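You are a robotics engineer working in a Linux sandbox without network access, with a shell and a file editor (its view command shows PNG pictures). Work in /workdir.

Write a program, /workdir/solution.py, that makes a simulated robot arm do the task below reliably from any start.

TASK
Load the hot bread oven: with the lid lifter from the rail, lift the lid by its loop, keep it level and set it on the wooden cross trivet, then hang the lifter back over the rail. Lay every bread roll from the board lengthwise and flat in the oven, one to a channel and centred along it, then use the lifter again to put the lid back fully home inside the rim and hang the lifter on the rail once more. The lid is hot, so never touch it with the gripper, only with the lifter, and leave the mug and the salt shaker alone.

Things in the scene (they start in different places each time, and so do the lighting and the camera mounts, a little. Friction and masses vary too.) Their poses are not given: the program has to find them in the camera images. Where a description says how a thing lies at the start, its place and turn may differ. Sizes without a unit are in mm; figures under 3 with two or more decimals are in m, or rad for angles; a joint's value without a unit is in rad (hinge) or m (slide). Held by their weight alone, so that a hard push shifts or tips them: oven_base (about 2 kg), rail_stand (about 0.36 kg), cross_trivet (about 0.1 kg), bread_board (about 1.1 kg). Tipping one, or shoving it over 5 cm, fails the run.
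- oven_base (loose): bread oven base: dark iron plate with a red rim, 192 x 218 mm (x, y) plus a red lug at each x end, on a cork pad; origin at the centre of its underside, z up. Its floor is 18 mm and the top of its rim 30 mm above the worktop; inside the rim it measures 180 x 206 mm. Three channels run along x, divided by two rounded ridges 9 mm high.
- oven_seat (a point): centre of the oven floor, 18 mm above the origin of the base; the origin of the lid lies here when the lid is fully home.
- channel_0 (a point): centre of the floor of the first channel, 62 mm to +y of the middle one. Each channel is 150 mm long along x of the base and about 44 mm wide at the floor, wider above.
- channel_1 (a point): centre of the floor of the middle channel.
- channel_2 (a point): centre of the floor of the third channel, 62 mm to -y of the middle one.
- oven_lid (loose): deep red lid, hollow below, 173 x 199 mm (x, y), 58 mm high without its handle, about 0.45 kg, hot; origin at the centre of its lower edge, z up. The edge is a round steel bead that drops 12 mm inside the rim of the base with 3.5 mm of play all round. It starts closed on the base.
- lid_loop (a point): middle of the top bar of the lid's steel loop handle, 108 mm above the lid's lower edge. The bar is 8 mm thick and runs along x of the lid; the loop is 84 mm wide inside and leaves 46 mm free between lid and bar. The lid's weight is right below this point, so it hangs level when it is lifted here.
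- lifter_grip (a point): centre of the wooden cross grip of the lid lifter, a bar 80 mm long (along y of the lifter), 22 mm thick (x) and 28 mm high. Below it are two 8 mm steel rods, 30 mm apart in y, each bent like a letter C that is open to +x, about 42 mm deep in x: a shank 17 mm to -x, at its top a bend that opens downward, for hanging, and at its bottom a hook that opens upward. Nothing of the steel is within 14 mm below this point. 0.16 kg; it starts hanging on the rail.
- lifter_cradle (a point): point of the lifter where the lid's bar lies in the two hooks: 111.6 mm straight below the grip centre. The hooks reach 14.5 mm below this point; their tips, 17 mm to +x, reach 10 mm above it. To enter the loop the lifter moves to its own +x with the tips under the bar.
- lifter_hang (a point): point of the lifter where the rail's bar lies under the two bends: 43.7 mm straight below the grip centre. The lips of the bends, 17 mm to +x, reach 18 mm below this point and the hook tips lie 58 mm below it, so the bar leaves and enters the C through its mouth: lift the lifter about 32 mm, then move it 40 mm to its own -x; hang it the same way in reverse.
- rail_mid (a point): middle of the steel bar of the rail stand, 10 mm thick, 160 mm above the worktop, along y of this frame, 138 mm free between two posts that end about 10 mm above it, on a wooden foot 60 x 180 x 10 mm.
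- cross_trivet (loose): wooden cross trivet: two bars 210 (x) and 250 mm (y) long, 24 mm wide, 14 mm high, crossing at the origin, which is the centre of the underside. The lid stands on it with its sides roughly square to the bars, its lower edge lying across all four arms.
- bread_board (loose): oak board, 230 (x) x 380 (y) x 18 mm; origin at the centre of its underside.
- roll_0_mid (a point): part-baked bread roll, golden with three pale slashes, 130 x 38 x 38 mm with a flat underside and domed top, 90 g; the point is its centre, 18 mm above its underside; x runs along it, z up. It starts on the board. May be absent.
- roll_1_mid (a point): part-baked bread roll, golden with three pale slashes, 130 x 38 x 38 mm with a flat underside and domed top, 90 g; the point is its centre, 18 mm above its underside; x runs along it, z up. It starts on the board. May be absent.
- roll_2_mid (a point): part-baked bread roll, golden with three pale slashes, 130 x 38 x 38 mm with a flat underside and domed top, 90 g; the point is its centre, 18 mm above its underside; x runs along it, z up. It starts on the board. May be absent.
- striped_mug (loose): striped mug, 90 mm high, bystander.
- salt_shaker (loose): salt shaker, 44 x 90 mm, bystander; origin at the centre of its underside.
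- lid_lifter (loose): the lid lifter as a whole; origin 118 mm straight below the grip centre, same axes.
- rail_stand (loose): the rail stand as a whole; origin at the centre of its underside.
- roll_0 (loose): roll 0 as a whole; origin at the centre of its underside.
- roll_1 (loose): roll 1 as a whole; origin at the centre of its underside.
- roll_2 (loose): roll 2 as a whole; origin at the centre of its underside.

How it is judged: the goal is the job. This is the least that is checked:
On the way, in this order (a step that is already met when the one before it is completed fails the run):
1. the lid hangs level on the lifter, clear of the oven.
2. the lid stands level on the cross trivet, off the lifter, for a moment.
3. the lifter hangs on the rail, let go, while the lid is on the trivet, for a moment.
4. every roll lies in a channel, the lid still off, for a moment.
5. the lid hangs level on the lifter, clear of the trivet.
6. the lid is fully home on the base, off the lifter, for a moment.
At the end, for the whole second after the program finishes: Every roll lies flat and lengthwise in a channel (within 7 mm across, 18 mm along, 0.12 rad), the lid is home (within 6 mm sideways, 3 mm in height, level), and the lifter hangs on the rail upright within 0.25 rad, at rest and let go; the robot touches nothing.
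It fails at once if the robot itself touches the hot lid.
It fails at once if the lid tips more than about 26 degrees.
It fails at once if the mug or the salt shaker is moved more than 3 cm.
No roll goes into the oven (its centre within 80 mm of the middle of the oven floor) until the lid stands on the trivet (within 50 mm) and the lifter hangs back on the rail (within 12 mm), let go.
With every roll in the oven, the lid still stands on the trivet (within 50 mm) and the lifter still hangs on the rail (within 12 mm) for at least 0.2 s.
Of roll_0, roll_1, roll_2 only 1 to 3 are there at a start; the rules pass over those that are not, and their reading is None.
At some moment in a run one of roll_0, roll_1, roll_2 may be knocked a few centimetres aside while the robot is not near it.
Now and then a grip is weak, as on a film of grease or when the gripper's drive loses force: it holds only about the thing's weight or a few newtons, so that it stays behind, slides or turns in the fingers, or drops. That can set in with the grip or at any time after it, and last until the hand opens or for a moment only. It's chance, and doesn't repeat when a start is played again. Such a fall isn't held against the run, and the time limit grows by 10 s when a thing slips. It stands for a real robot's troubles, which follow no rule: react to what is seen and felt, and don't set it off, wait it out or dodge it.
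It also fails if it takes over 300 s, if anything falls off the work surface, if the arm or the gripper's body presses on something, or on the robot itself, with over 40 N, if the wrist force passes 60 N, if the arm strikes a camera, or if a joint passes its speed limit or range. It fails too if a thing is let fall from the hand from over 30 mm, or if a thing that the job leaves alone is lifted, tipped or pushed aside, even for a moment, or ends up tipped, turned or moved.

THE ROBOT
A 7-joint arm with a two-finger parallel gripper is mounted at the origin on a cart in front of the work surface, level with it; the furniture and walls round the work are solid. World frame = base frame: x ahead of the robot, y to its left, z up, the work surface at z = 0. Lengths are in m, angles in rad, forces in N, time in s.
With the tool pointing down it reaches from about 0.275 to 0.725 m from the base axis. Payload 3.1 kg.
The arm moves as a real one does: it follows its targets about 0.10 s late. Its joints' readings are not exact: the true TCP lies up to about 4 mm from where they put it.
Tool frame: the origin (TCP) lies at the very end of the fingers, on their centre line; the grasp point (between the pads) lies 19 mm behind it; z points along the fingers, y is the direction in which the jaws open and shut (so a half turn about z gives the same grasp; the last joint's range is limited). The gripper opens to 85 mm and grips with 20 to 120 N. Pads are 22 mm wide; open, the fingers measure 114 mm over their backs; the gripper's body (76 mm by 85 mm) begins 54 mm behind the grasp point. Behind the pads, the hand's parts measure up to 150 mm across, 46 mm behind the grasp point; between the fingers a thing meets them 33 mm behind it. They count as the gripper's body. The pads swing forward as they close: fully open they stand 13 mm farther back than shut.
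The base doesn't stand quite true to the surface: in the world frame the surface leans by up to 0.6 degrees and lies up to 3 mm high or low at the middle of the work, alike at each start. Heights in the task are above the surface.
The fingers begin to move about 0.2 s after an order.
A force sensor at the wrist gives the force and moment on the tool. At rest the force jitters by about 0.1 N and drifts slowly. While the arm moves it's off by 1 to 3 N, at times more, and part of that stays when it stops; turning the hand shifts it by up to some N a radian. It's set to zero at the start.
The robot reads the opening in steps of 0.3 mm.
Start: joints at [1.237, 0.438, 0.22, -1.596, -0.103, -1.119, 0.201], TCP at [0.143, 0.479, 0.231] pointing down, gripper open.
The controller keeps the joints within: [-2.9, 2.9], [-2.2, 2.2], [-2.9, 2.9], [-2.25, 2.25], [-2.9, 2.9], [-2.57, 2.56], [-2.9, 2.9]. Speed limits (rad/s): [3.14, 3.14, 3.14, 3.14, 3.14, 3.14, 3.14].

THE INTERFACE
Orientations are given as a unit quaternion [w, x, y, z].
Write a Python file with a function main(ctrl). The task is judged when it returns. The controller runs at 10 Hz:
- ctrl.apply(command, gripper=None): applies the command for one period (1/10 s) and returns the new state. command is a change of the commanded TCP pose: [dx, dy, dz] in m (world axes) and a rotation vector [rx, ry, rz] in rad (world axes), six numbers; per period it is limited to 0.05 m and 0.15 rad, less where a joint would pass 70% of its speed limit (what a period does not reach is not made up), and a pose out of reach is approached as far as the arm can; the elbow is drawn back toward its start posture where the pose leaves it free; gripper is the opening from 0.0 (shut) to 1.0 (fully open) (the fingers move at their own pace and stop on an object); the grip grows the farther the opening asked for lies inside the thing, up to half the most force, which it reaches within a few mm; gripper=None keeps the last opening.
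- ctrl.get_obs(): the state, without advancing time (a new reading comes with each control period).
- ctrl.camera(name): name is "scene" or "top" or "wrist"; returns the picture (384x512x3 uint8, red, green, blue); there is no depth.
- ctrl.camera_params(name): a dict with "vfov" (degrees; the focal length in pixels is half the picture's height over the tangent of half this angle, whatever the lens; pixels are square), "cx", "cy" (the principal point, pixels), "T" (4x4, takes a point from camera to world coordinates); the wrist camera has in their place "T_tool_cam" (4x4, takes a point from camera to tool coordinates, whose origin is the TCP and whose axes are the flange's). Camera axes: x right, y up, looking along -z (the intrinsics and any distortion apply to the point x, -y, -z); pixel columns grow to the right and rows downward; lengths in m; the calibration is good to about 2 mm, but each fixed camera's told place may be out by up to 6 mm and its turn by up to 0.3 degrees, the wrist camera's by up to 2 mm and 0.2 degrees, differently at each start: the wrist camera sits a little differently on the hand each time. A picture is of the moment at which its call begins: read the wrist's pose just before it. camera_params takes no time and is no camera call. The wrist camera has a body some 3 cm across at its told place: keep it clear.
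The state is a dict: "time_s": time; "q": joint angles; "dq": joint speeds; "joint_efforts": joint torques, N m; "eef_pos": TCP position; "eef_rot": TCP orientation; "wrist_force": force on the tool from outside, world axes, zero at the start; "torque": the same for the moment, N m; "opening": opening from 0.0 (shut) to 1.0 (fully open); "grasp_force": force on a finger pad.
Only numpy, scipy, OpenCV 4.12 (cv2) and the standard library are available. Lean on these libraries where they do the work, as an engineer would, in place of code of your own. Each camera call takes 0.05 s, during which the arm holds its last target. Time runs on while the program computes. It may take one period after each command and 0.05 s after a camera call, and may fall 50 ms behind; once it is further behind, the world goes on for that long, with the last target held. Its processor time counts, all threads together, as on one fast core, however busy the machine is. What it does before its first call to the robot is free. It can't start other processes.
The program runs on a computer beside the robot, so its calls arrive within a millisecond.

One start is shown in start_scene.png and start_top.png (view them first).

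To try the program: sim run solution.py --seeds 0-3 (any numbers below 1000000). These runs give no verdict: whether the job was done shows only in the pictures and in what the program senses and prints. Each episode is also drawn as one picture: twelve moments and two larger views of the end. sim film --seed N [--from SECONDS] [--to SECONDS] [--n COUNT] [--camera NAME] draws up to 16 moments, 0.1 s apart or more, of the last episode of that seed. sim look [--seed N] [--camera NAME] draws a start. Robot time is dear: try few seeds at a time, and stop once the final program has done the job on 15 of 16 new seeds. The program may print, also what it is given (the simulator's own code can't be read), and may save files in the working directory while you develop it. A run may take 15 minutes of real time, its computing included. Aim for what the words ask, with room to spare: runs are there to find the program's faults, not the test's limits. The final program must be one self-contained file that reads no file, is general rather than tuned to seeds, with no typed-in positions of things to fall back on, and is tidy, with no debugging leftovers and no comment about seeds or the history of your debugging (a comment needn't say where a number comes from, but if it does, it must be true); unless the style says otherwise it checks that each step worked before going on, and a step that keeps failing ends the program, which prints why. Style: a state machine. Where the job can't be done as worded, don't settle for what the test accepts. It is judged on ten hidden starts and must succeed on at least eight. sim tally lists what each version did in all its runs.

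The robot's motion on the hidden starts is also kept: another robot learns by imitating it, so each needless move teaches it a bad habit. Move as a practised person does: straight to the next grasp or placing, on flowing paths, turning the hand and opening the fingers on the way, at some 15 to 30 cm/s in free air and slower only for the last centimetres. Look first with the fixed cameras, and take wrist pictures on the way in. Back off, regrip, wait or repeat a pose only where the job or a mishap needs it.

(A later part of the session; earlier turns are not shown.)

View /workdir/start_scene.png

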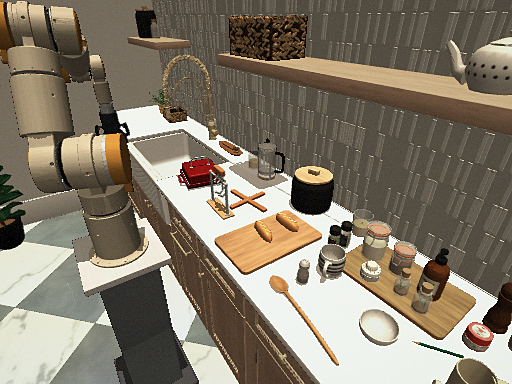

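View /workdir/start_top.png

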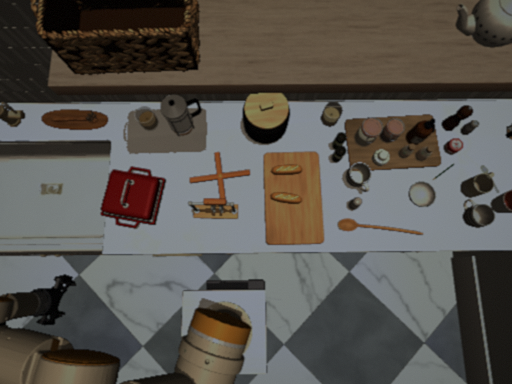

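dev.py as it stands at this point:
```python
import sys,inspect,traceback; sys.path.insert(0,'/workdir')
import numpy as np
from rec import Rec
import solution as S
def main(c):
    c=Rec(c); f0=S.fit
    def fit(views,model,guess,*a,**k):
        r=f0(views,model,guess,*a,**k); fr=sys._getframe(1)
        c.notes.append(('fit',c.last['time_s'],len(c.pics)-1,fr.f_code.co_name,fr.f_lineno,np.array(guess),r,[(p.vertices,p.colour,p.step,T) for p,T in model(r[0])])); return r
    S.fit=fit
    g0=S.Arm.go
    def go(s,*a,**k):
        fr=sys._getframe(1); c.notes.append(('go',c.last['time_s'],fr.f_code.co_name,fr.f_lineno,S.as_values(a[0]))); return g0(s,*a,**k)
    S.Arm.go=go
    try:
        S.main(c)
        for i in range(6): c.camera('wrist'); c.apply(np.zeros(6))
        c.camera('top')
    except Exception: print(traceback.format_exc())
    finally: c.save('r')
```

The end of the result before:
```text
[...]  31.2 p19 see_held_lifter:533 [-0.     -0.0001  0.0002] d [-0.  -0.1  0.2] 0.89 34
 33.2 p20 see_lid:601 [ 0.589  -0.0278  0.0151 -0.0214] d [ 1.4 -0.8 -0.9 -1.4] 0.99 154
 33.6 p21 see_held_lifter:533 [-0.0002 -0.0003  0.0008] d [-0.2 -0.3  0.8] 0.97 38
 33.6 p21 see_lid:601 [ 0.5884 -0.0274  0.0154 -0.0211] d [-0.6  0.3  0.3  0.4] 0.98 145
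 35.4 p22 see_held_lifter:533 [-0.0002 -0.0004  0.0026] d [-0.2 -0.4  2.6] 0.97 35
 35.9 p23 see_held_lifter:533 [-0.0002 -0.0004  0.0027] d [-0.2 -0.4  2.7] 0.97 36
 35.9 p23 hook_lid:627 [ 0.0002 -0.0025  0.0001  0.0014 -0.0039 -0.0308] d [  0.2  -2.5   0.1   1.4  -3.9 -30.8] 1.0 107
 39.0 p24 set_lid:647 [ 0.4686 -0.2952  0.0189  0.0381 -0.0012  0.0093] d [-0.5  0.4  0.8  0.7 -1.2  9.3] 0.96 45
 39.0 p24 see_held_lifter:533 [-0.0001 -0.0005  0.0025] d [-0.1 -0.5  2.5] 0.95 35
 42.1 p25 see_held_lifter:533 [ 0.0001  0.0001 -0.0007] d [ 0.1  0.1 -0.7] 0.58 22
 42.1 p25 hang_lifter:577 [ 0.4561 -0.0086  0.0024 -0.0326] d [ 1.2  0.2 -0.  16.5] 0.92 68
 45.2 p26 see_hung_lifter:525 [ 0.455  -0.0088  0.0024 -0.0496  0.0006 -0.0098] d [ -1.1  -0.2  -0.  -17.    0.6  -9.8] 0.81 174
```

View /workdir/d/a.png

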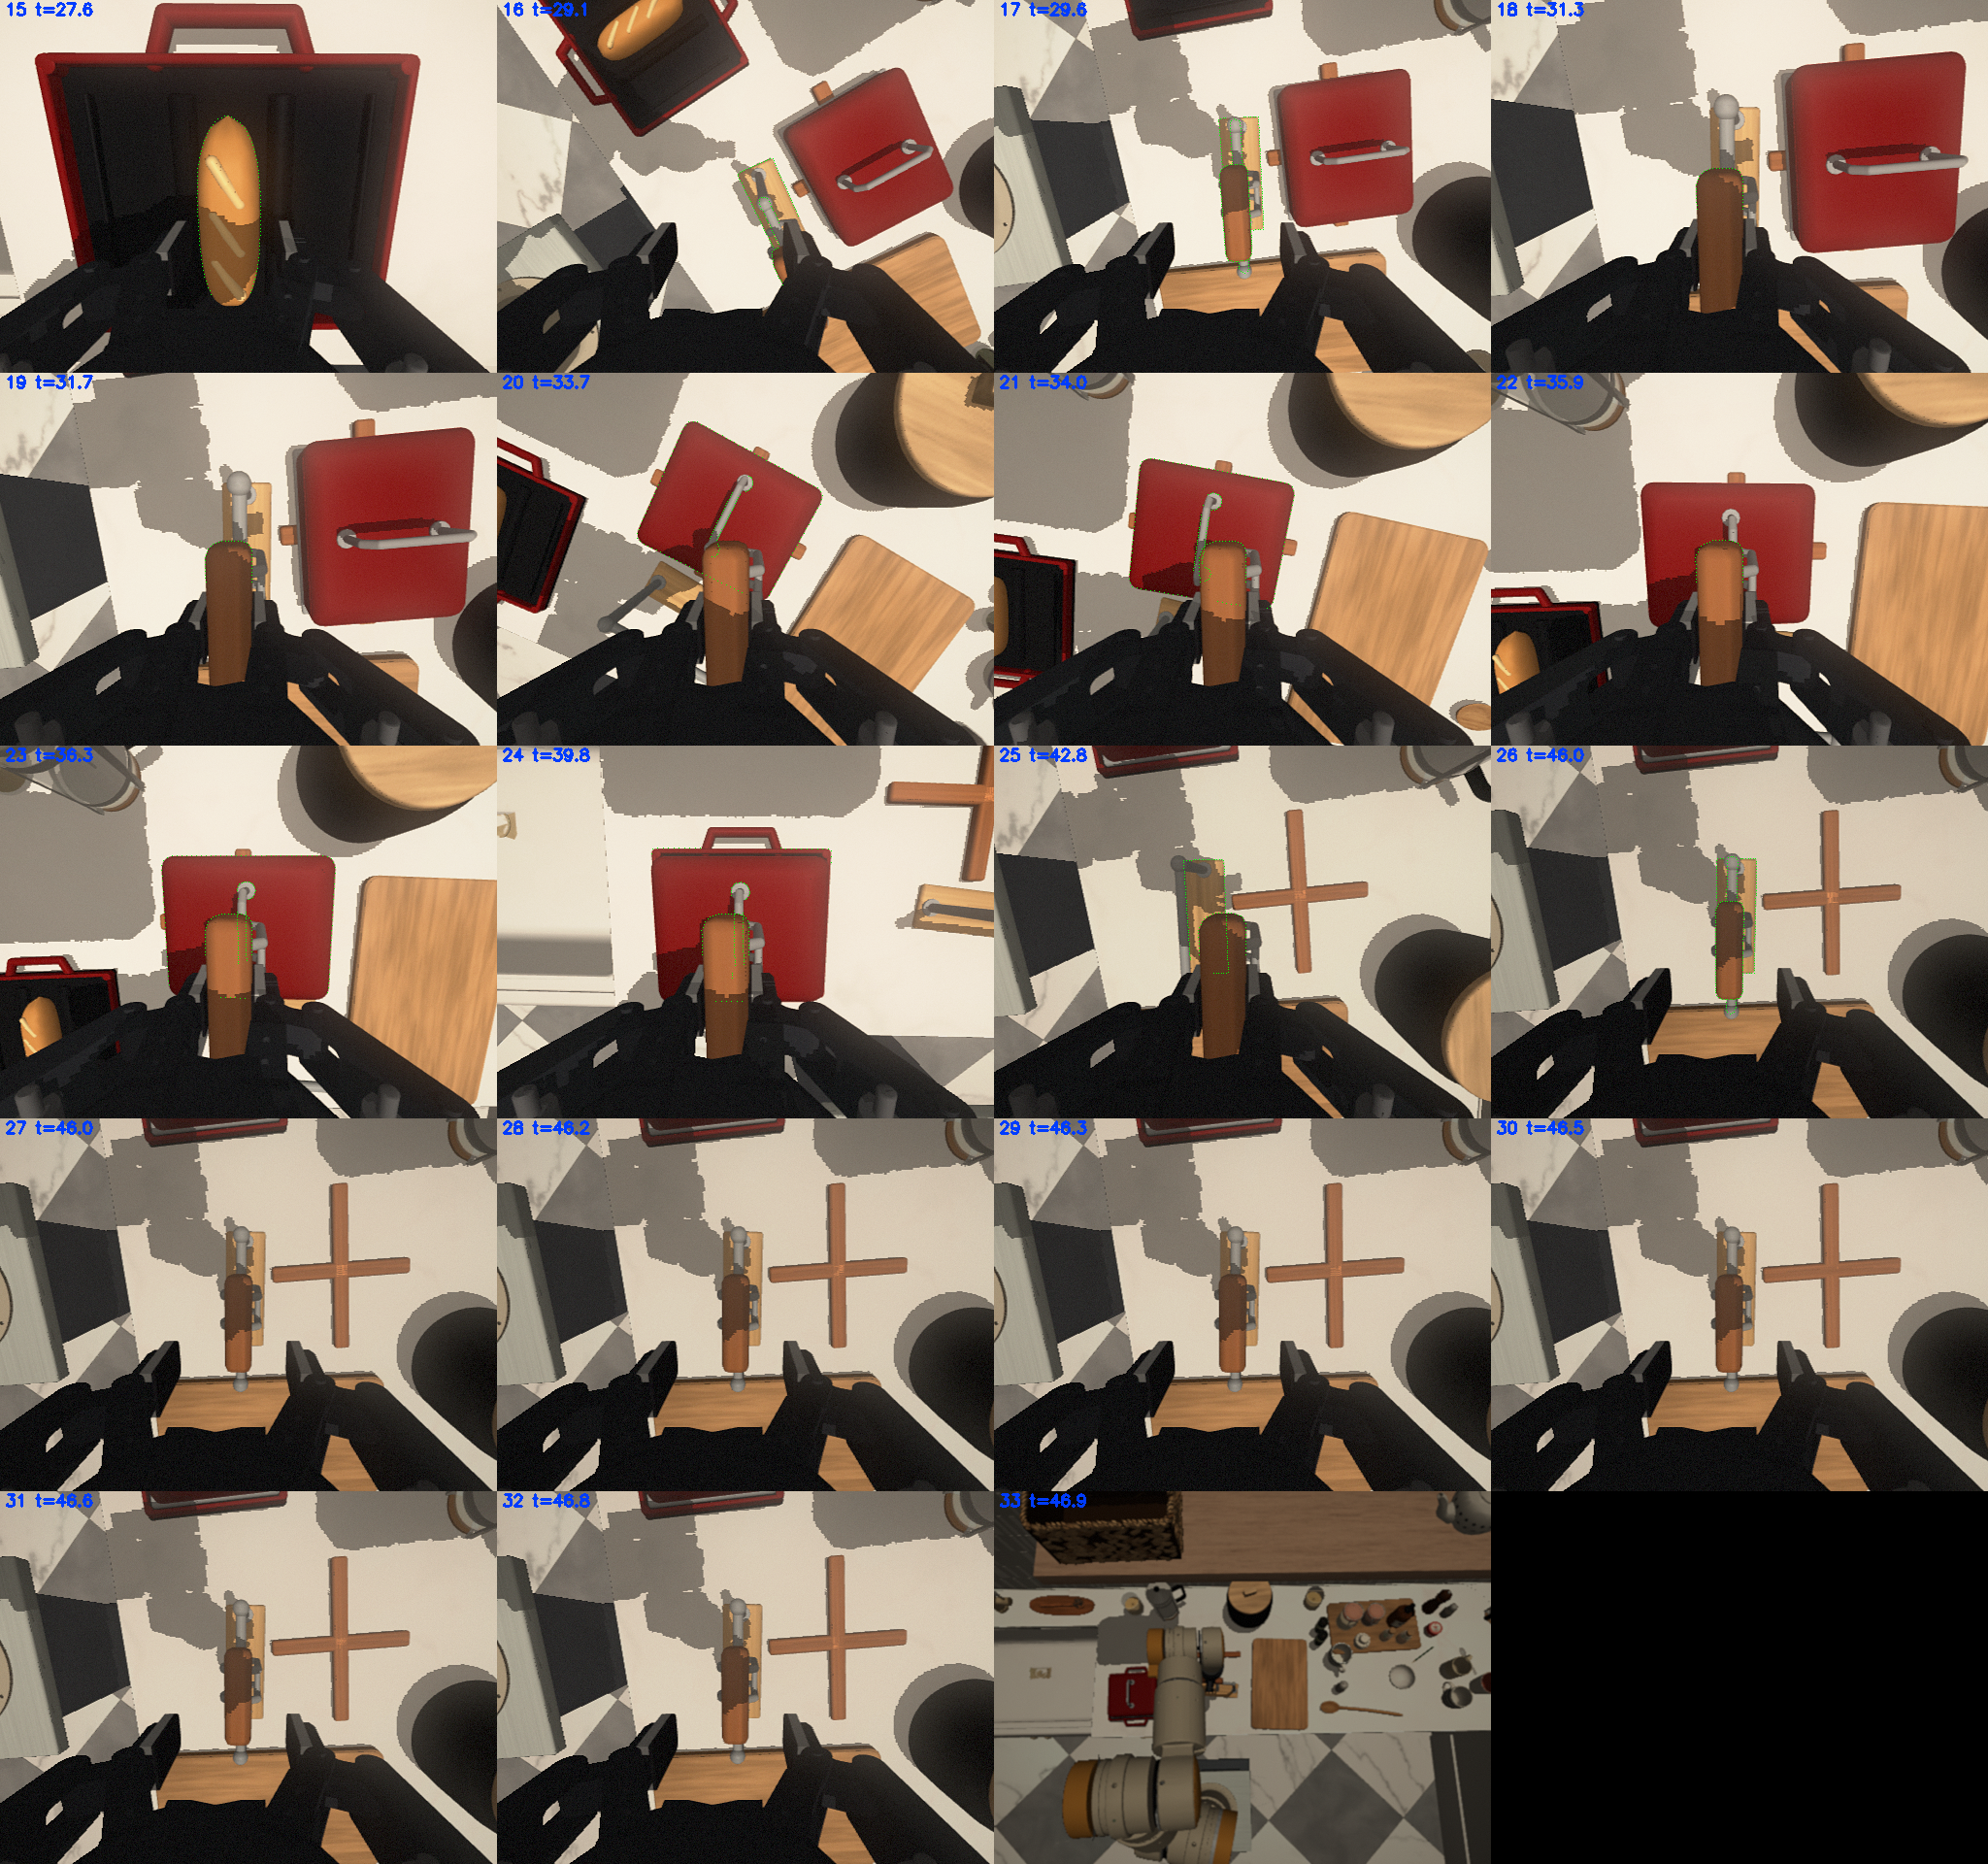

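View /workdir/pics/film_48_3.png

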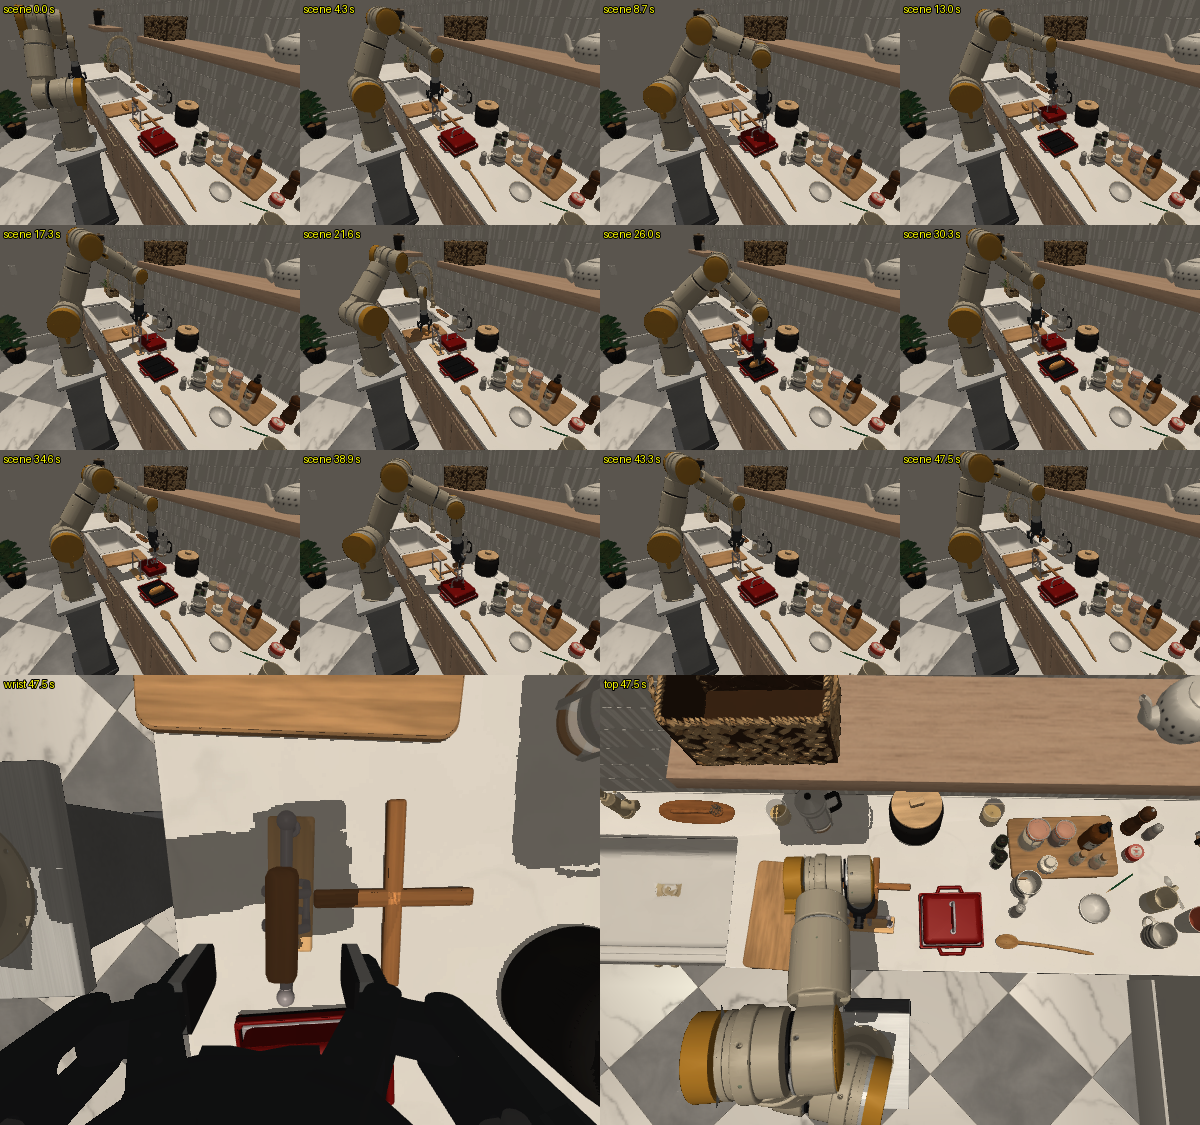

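```bash
cd /workdir; sed -i "s/np.array(guess),r,/np.array(guess),(r[0].copy(),)+tuple(r[1:]),/" dev.py; sim run dev.py --seeds 4-11 | grep -v drawn
```

```text
seed 4: ran (25.01 s, 0.36 s of it while the program computed)
  peaks (forces smoothed over 0.04 s; joint_speed as a share of its limit): {'wrist_N': 13.0, 'joint_speed': 0.47}
  printed:
    22.8 s, place_roll: the grip was lost
    Stopped: place_roll cannot be completed (the grip was lost).
    saved r_26144
seed 5: ran (48.6 s, 0.3 s of it while the program computed)
  peaks (forces smoothed over 0.04 s; joint_speed as a share of its limit): {'wrist_N': 10.71, 'joint_speed': 0.37}
  printed:
    Done: the oven is loaded and closed, and the lifter is on the rail.
    saved r_72164
seed 6: ran (69.24 s, 0.54 s of it while the program computed)
  peaks (forces smoothed over 0.04 s; joint_speed as a share of its limit): {'wrist_N': 13.54, 'joint_speed': 0.6}
  printed:
    Done: the oven is loaded and closed, and the lifter is on the rail.
    saved r_50014
seed 7: ran (49.94 s, 0.74 s of it while the program computed)
  peaks (forces smoothed over 0.04 s; joint_speed as a share of its limit): {'wrist_N': 10.55, 'joint_speed': 0.37}
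  printed:
    knock 21.225 0.061946902654867256
    Done: the oven is loaded and closed, and the lifter is on the rail.
    saved r_17452
seed 8: ran (48.03 s, 0.73 s of it while the program computed)
  peaks (forces smoothed over 0.04 s; joint_speed as a share of its limit): {'wrist_N': 18.72, 'joint_speed': 0.55}
  printed:
    slip 16.3333 [-0.00029205  0.00043506 -0.00499679]
    Done: the oven is loaded and closed, and the lifter is on the rail.
    saved r_60387
seed 9: ran (67.28 s, 0.68 s of it while the program computed)
  peaks (forces smoothed over 0.04 s; joint_speed as a share of its limit): {'wrist_N': 11.98, 'joint_speed': 0.37}
  printed:
    Done: the oven is loaded and closed, and the lifter is on the rail.
    saved r_48010
seed 10: ran (58.9 s, 0.9 s of it while the program computed)
  peaks (forces smoothed over 0.04 s; joint_speed as a share of its limit): {'wrist_N': 18.64, 'joint_speed': 0.56}
  printed:
    3.2 s, take_lifter: the lifter is not seen on the rail
    slip 17.3 None
    knock 21.3 0.16901408450704225
    slip 53.45 [ 0.00034897  0.0001521  -0.00511985]
    Done: the oven is loaded and closed, and the lifter is on the rail.
    saved r_98507
seed 11: ran (49.1 s, 0.8 s of it while the program computed)
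  peaks (forces smoothed over 0.04 s; joint_speed as a share of its limit): {'wrist_N': 11.16, 'joint_speed': 0.57}
  printed:
    Done: the oven is loaded and closed, and the lifter is on the rail.
    saved r_79600
8 run
```

```bash
cd /workdir; python3 show.py r_26144 l 21.3 24; python3 show.py r_98507 f 0 22; python3 show.py r_60387 f 4 19;python3 show.py r_98507 l 55 56.5;  python3 show.py r_98507 p 0 22; cp d/a.png d/b.png; python3 show.py r_26144 p 19 29
```

View /workdir/d/a.png

View /workdir/d/b.png

```text
21.36 [ 399.8 -233.2   48.1 1791.9   -0.2    0. ] [-0.2  0.1 -0.2] [-0.04  0.    0.02] 65.0 0.0
21.46 [ 400.3 -232.5   40.7 1793.1   -0.5    0.5] [ 0.7 -0.  -0.2] [-0.   -0.03 -0.  ] 65.0 0.0
21.56 [ 400.5 -231.5   35.1 1795.1   -0.6    0.8] [-0.3  0.2  0.2] [-0.02 -0.02 -0.  ] 65.0 0.0
21.66 [ 400.7 -230.9   31.1 1796.5   -0.5    1. ] [ 0.5  0.3 -0.1] [-0.01 -0.01  0.01] 65.0 0.0
21.76 [ 400.8 -230.6   28.5 1797.2   -0.3    0.9] [ 0.1 -0.2  0. ] [-0.   -0.02  0.  ] 65.0 0.0
21.86 [ 400.7 -230.7   27.3 1797.2    0.     1.2] [ 0.2  0.3 -0.3] [-0.01 -0.02  0.  ] 65.0 0.0
21.96 [ 400.6 -231.    27.3 1797.     0.6    1.5] [ 0.3 -0.1  0.3] [-0.02 -0.02  0.01] 52.0 0.0
22.06 [ 400.2 -231.2   27.4 1798.5    0.9    2. ] [-0.8  0.3  0.9] [0.03 0.   0.02] 36.9 0.5
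22.16 [ 401.  -231.5   27.7 1798.8    1.9    0. ] [ 3.4 -1.3  1.3] [-0.11 -0.27  0.02] 35.7 61.5
22.26 [ 400.6 -231.3   27.6 1797.9    1.2    0.3] [ 1.9 -0.7 -0.1] [-0.1  -0.12  0.01] 35.7 61.5
   -> pick_roll 689 [ 0.4009 -0.2312  0.0873  1.7962  0.      0.    ]
22.36 [ 399.9 -230.8   27.2 1797.    -0.4    1. ] [ 0.6 -0.3  1.1] [-0.04 -0.08  0.  ] 36.7 12.5
22.46 [ 398.8 -229.7   27.4 1796.1   -4.     3.4] [ 0.5  0.5 -1.1] [-0.01 -0.07  0.  ] 36.7 3.0
22.56 [ 397.9 -229.8   33.3 1795.1   -5.     6.3] [ 0.2 -0.2 -1.4] [-0.02  0.   -0.01] 36.7 2.4
   -> travel 509 [ 0.4226 -0.0935  0.27    1.3095  0.      0.    ]
22.66 [ 399.5 -230.8   44.6 1792.3   -1.2    3.2] [ 0.2 -0.2 -0.8] [-0.04 -0.01  0.01] 36.7 1.6
22.76 [ 400.4 -229.5   58.1 1780.5    0.1    0.7] [-1.  -0.8  0.5] [-0.06  0.01 -0.01] 31.3 0.0
22.91 [ 405.3 -225.1   73.9 1771.5    4.8   -7.6] [1.5 0.  1.4] [-0.   -0.09  0.  ] 31.1 0.0
23.06 [ 404.3 -224.7   73.6 1769.4    3.2   -5.5] [ 0.8 -0.2  0.7] [-0.04 -0.07 -0.  ] 31.1 0.0
23.21 [ 404.2 -224.6   73.5 1769.     3.    -5.2] [0.4 0.1 0.6] [-0.02 -0.04  0.  ] 31.1 0.0
23.36 [ 403.7 -224.    72.3 1769.4    1.1   -3.4] [0.2 0.  0.2] [-0.03 -0.01 -0.  ] 31.1 0.0
23.51 [ 403.1 -223.8   71.8 1769.3   -0.    -1.9] [ 0.3 -0.1 -0.1] [-0.01 -0.01 -0.  ] 31.1 0.0
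23.66 [ 403.1 -223.6   71.7 1768.8   -0.5   -1.9] [ 0.2 -0.3 -0. ] [-0.02 -0.01  0.  ] 31.1 0.0
  0.0 p0 survey:472 [ 0.4754  0.3041  0.     -0.1385] d [  -8.6   -7.9    0.  -138.5] 0.8 35
  0.0 p0 survey:476 [ 0.5239 -0.2928 -0.0002 -1.4494] d [ 3.9 -0.8 -0.2 16.7] 0.94 110
  0.0 p0 survey:476 [ 0.6117  0.0599 -0.      0.0172] d [ 3.7 -0.1 -0.  17.2] 0.99 80
  0.0 p0 survey:476 [ 0.4476  0.061  -0.      0.1682] d [-0.4  1.  -0.  63.5] 0.45 21
  0.0 p0 <genexpr>:479 [ 0.452   0.062  -0.      0.1235 -0.024   0.    ] d [  4.4   1.   -0.  -44.6   0.    0. ] 0.23 15
  0.0 p0 <genexpr>:479 [0.4582 0.064  0.     0.0581 0.0056 0.0008] d [  10.6    3.1    0.  -110.1    5.6    0.8] 0.25 16
  0.0 p0 <genexpr>:479 [ 0.4578  0.0623 -0.      0.0711  0.0203  0.0003] d [ 10.2   1.3   0.  -97.1  -3.7   0.3] 0.27 17
  0.0 p0 survey:485 [ 0.5221 -0.3053  0.018  -1.5509] d [-1.9  2.7 -0.  19.9] 0.93 26
  0.0 p0 survey:485 [ 0.4023 -0.2864  0.018  -1.4132] d [-1.7  5.6 -0.  52.9] 1.0 29
  0.0 p0 survey:485 [ 0.6539 -0.367   0.018   0.2169] d [-14.1 -11.   -0.  -97.3] 0.54 15
  2.7 p1 see_hung_lifter:525 [ 0.4668  0.0645  0.0004 -0.0505  0.0203  0.0003] d [   9.     2.1    0.4 -121.6    0.     0. ] 0.34 29
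  3.2 p2 see_hung_lifter:525 [ 0.4674  0.0632 -0.0002 -0.0062  0.015   0.0145] d [  9.6   0.9  -0.2 -77.2  -5.3  14.2] 0.33 73
  3.5 p3 see_hung_lifter:525 [ 0.4687  0.0626 -0.0011 -0.0793  0.0153  0.0061] d [  10.9    0.3   -1.1 -150.4   -5.     5.8] 0.68 150
  4.0 p4 see_hung_lifter:525 [ 0.4687  0.0625 -0.0007 -0.0789  0.0155  0.0063] d [-0.1 -0.1  0.4  0.5  0.1  0.2] 0.72 162
  4.0 p4 take_lifter:551 [ 0.6137  0.0597 -0.0006  0.0267] d [ 2.  -0.1 -0.5  9.5] 0.98 188
  5.7 p5 see_held_lifter:533 [ 0.0004 -0.0003  0.0011] d [ 0.4 -0.3  1.1] 0.81 29
  6.2 p6 see_held_lifter:533 [0. 0. 0.] d [0. 0. 0.] 0.81 29
  8.5 p7 see_lid:603 [ 0.4742  0.3051  0.0026 -0.1328] d [-1.1  1.   2.6  5.7] 1.0 119
  9.2 p8 see_held_lifter:533 [-0.0001 -0.0002  0.0002] d [-0.1 -0.2  0.2] 1.0 36
  9.2 p8 see_lid:603 [ 0.4745  0.3065  0.0013 -0.1351] d [ 0.2  1.4 -1.3 -2.3] 0.99 115
 11.1 p9 see_held_lifter:533 [-0.0003 -0.0005  0.0034] d [-0.3 -0.5  3.4] 0.97 35
 11.5 p10 see_held_lifter:533 [-0.0002 -0.0004  0.0026] d [-0.2 -0.4  2.6] 1.0 36
 11.5 p10 hook_lid:627 [ 0.0024 -0.0008  0.001  -0.0004 -0.0021  0.0166] d [ 2.4 -0.8  1.  -0.4 -2.1 16.6] 0.97 106
 14.8 p11 set_lid:647 [0.6129 0.0605 0.0145 0.0266 0.0089 0.0145] d [-0.8  0.8  1.1 -0.1  8.9 14.5] 1.0 108
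 14.8 p11 see_held_lifter:533 [-0.0002 -0.0004  0.0028] d [-0.2 -0.4  2.8] 0.97 35
 17.3 p12 see_held_lifter:533 [-0.0001 -0.0003  0.0001] d [-0.1 -0.3  0.1] 0.44 16
 17.3 p12 hang_lifter:577 [ 0.4678  0.0626 -0.0007 -0.0712] d [-0.9  0.1 -0.   7.6] 0.91 69
 19.8 p13 see_hung_lifter:525 [ 0.4683  0.0623 -0.0007 -0.0801  0.     -0.0531] d [  0.4  -0.3  -0.   -8.9   0.  -53.1] 0.81 175
 21.3 p14 pick_roll:667 [ 0.5276 -0.2963 -0.0018 -1.4436] d [ 3.7 -3.5 -1.6  5.8] 0.91 59
 21.3 p14 pick_roll:669 [ 0.4224 -0.3052  0.0162  1.7401] d [ 20.1 -18.7  -0.   11.7] 0.17 12
 21.3 p14 pick_roll:676 [ 0.4496 -0.2932  0.0162  1.7405] d [ -0.9   4.    0.  -39.7] 1.0 80
 21.9 p15 pick_roll:678 [ 0.4493 -0.2941  0.0165  1.741 ] d [-0.3 -0.9  0.3  0.4] 0.96 98
  4.9 p3 see_held_lifter:533 [-0.0001 -0.001   0.0026] d [-0.1 -1.   2.6] 0.89 32
  5.3 p4 see_held_lifter:533 [ 0.0001  0.0001 -0.0029] d [ 0.1  0.1 -2.9] 0.95 36
  7.5 p5 see_lid:603 [0.5089 0.3128 0.0019 0.1175] d [1.1 5.7 1.9 6.2] 0.99 134
  8.1 p6 see_held_lifter:533 [-0.0003 -0.0002 -0.0004] d [-0.3 -0.2 -0.4] 1.0 36
  8.1 p6 see_lid:603 [0.5075 0.3128 0.0018 0.117 ] d [-1.3  0.  -0.1 -0.5] 0.99 121
 10.0 p7 see_held_lifter:533 [-0.0003 -0.0001 -0.0003] d [-0.3 -0.1 -0.3] 1.0 37
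 10.4 p8 see_held_lifter:533 [-0.0003 -0.0001 -0.0006] d [-0.3 -0.1 -0.6] 1.0 36
 10.4 p8 hook_lid:627 [ 0.0024 -0.0005 -0.0011 -0.0006 -0.0073  0.019 ] d [ 2.4 -0.5 -1.1 -0.6 -7.3 19. ] 0.95 104
 13.7 p9 set_lid:647 [ 0.578   0.0124  0.0155 -0.0941  0.0111  0.0091] d [-1.7 -0.7  2.  -2.6 11.1  9.1] 1.0 107
 13.7 p9 see_held_lifter:533 [-0.0002 -0.0003  0.    ] d [-0.2 -0.3  0. ] 0.97 35
 16.3 p10 see_held_lifter:533 [-0.0003  0.0004 -0.005 ] d [-0.3  0.4 -5. ] 0.56 20
 16.3 p10 hang_lifter:577 [ 0.4336  0.0452  0.0002 -0.0451] d [-0.6  0.5 -0.   9.3] 0.92 71
 18.8 p11 see_hung_lifter:525 [ 0.4336  0.0451  0.0002 -0.0558 -0.0001 -0.0106] d [ -0.   -0.1   0.  -10.7  -0.1 -10.6] 0.87 187
55.00 [ 470.    63.4  190.8 1509.7 -100.3   -0.1] [ 0.1 -0.1 -1.2] [-0.13  0.01 -0.01] 21.1 63.3
55.10 [ 469.6   63.2  187.4 1509.5 -100.     1.9] [-0.3 -0.2 -0.2] [-0.13  0.14 -0.  ] 21.1 63.4
55.20 [ 469.7   63.2  186.7 1508.7 -100.1    1.2] [-3.7 -0.6 15.5] [ 0.26  0.81 -0.02] 21.1 65.7
55.30 [ 469.9   63.2  186.6 1508.9 -100.     0.1] [-4.   0.2 18.6] [ 0.42  0.92 -0.03] 21.1 66.2
55.40 [ 469.6   63.2  186.6 1508.9 -100.1    0.4] [-3.6  0.  17.6] [ 0.4   0.87 -0.03] 21.1 66.1
   -> hang_lifter 584 [ 0.4696  0.0631  0.27    1.5099 -0.1    -0.    ]
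55.50 [ 468.8   63.3  185.7 1509.5 -100.3    1.9] [-0.1 -0.3 -0.5] [-0.11  0.01 -0.02] 34.4 0.0
55.60 [ 467.8   63.3  186.4 1509.5  -99.9    5.6] [-0.2 -0.3 -0.2] [-0.12  0.   -0.  ] 49.2 0.0
55.70 [ 467.5   63.2  190.6 1508.9  -99.5    9.1] [-0.3  0.1 -1. ] [-0.12 -0.   -0.02] 59.9 0.0
55.80 [ 468.8   63.4  200.1 1509.7  -99.8    4.9] [-0.8 -0.2 -0.5] [-0.1  -0.02  0.  ] 59.9 0.0
55.90 [ 469.5   63.4  211.7 1510.2  -99.5    1.5] [-0.3 -0.5  0.1] [-0.1  -0.01 -0.01] 59.9 0.0
56.00 [ 469.7   63.4  224.3 1510.5  -99.    -0.7] [ 0.2 -0.4  0.1] [-0.1  -0.02 -0.01] 59.9 0.0
56.10 [ 469.6   63.6  236.3 1511.3  -98.6   -1.2] [ 0.5 -0.8  0.3] [-0.11 -0.02  0.  ] 59.9 0.0
56.20 [ 469.7   64.4  247.8 1513.   -99.    -1.9] [0.8 0.7 0.1] [-0.09 -0.01 -0.01] 59.9 0.0
56.30 [ 469.9   64.4  257.1 1513.1  -99.5   -2.2] [0.5 0.  0.3] [-0.09 -0.01 -0.01] 59.9 0.0
56.40 [ 470.    63.8  263.7 1511.9  -99.9   -1.6] [ 0.1 -0.2 -0.2] [-0.09 -0.   -0.01] 59.9 0.0
56.50 [ 470.    63.2  267.8 1510.4 -100.1   -0.9] [-0.  -0.7  0.3] [-0.1  -0.01 -0.01] 59.9 0.0
```

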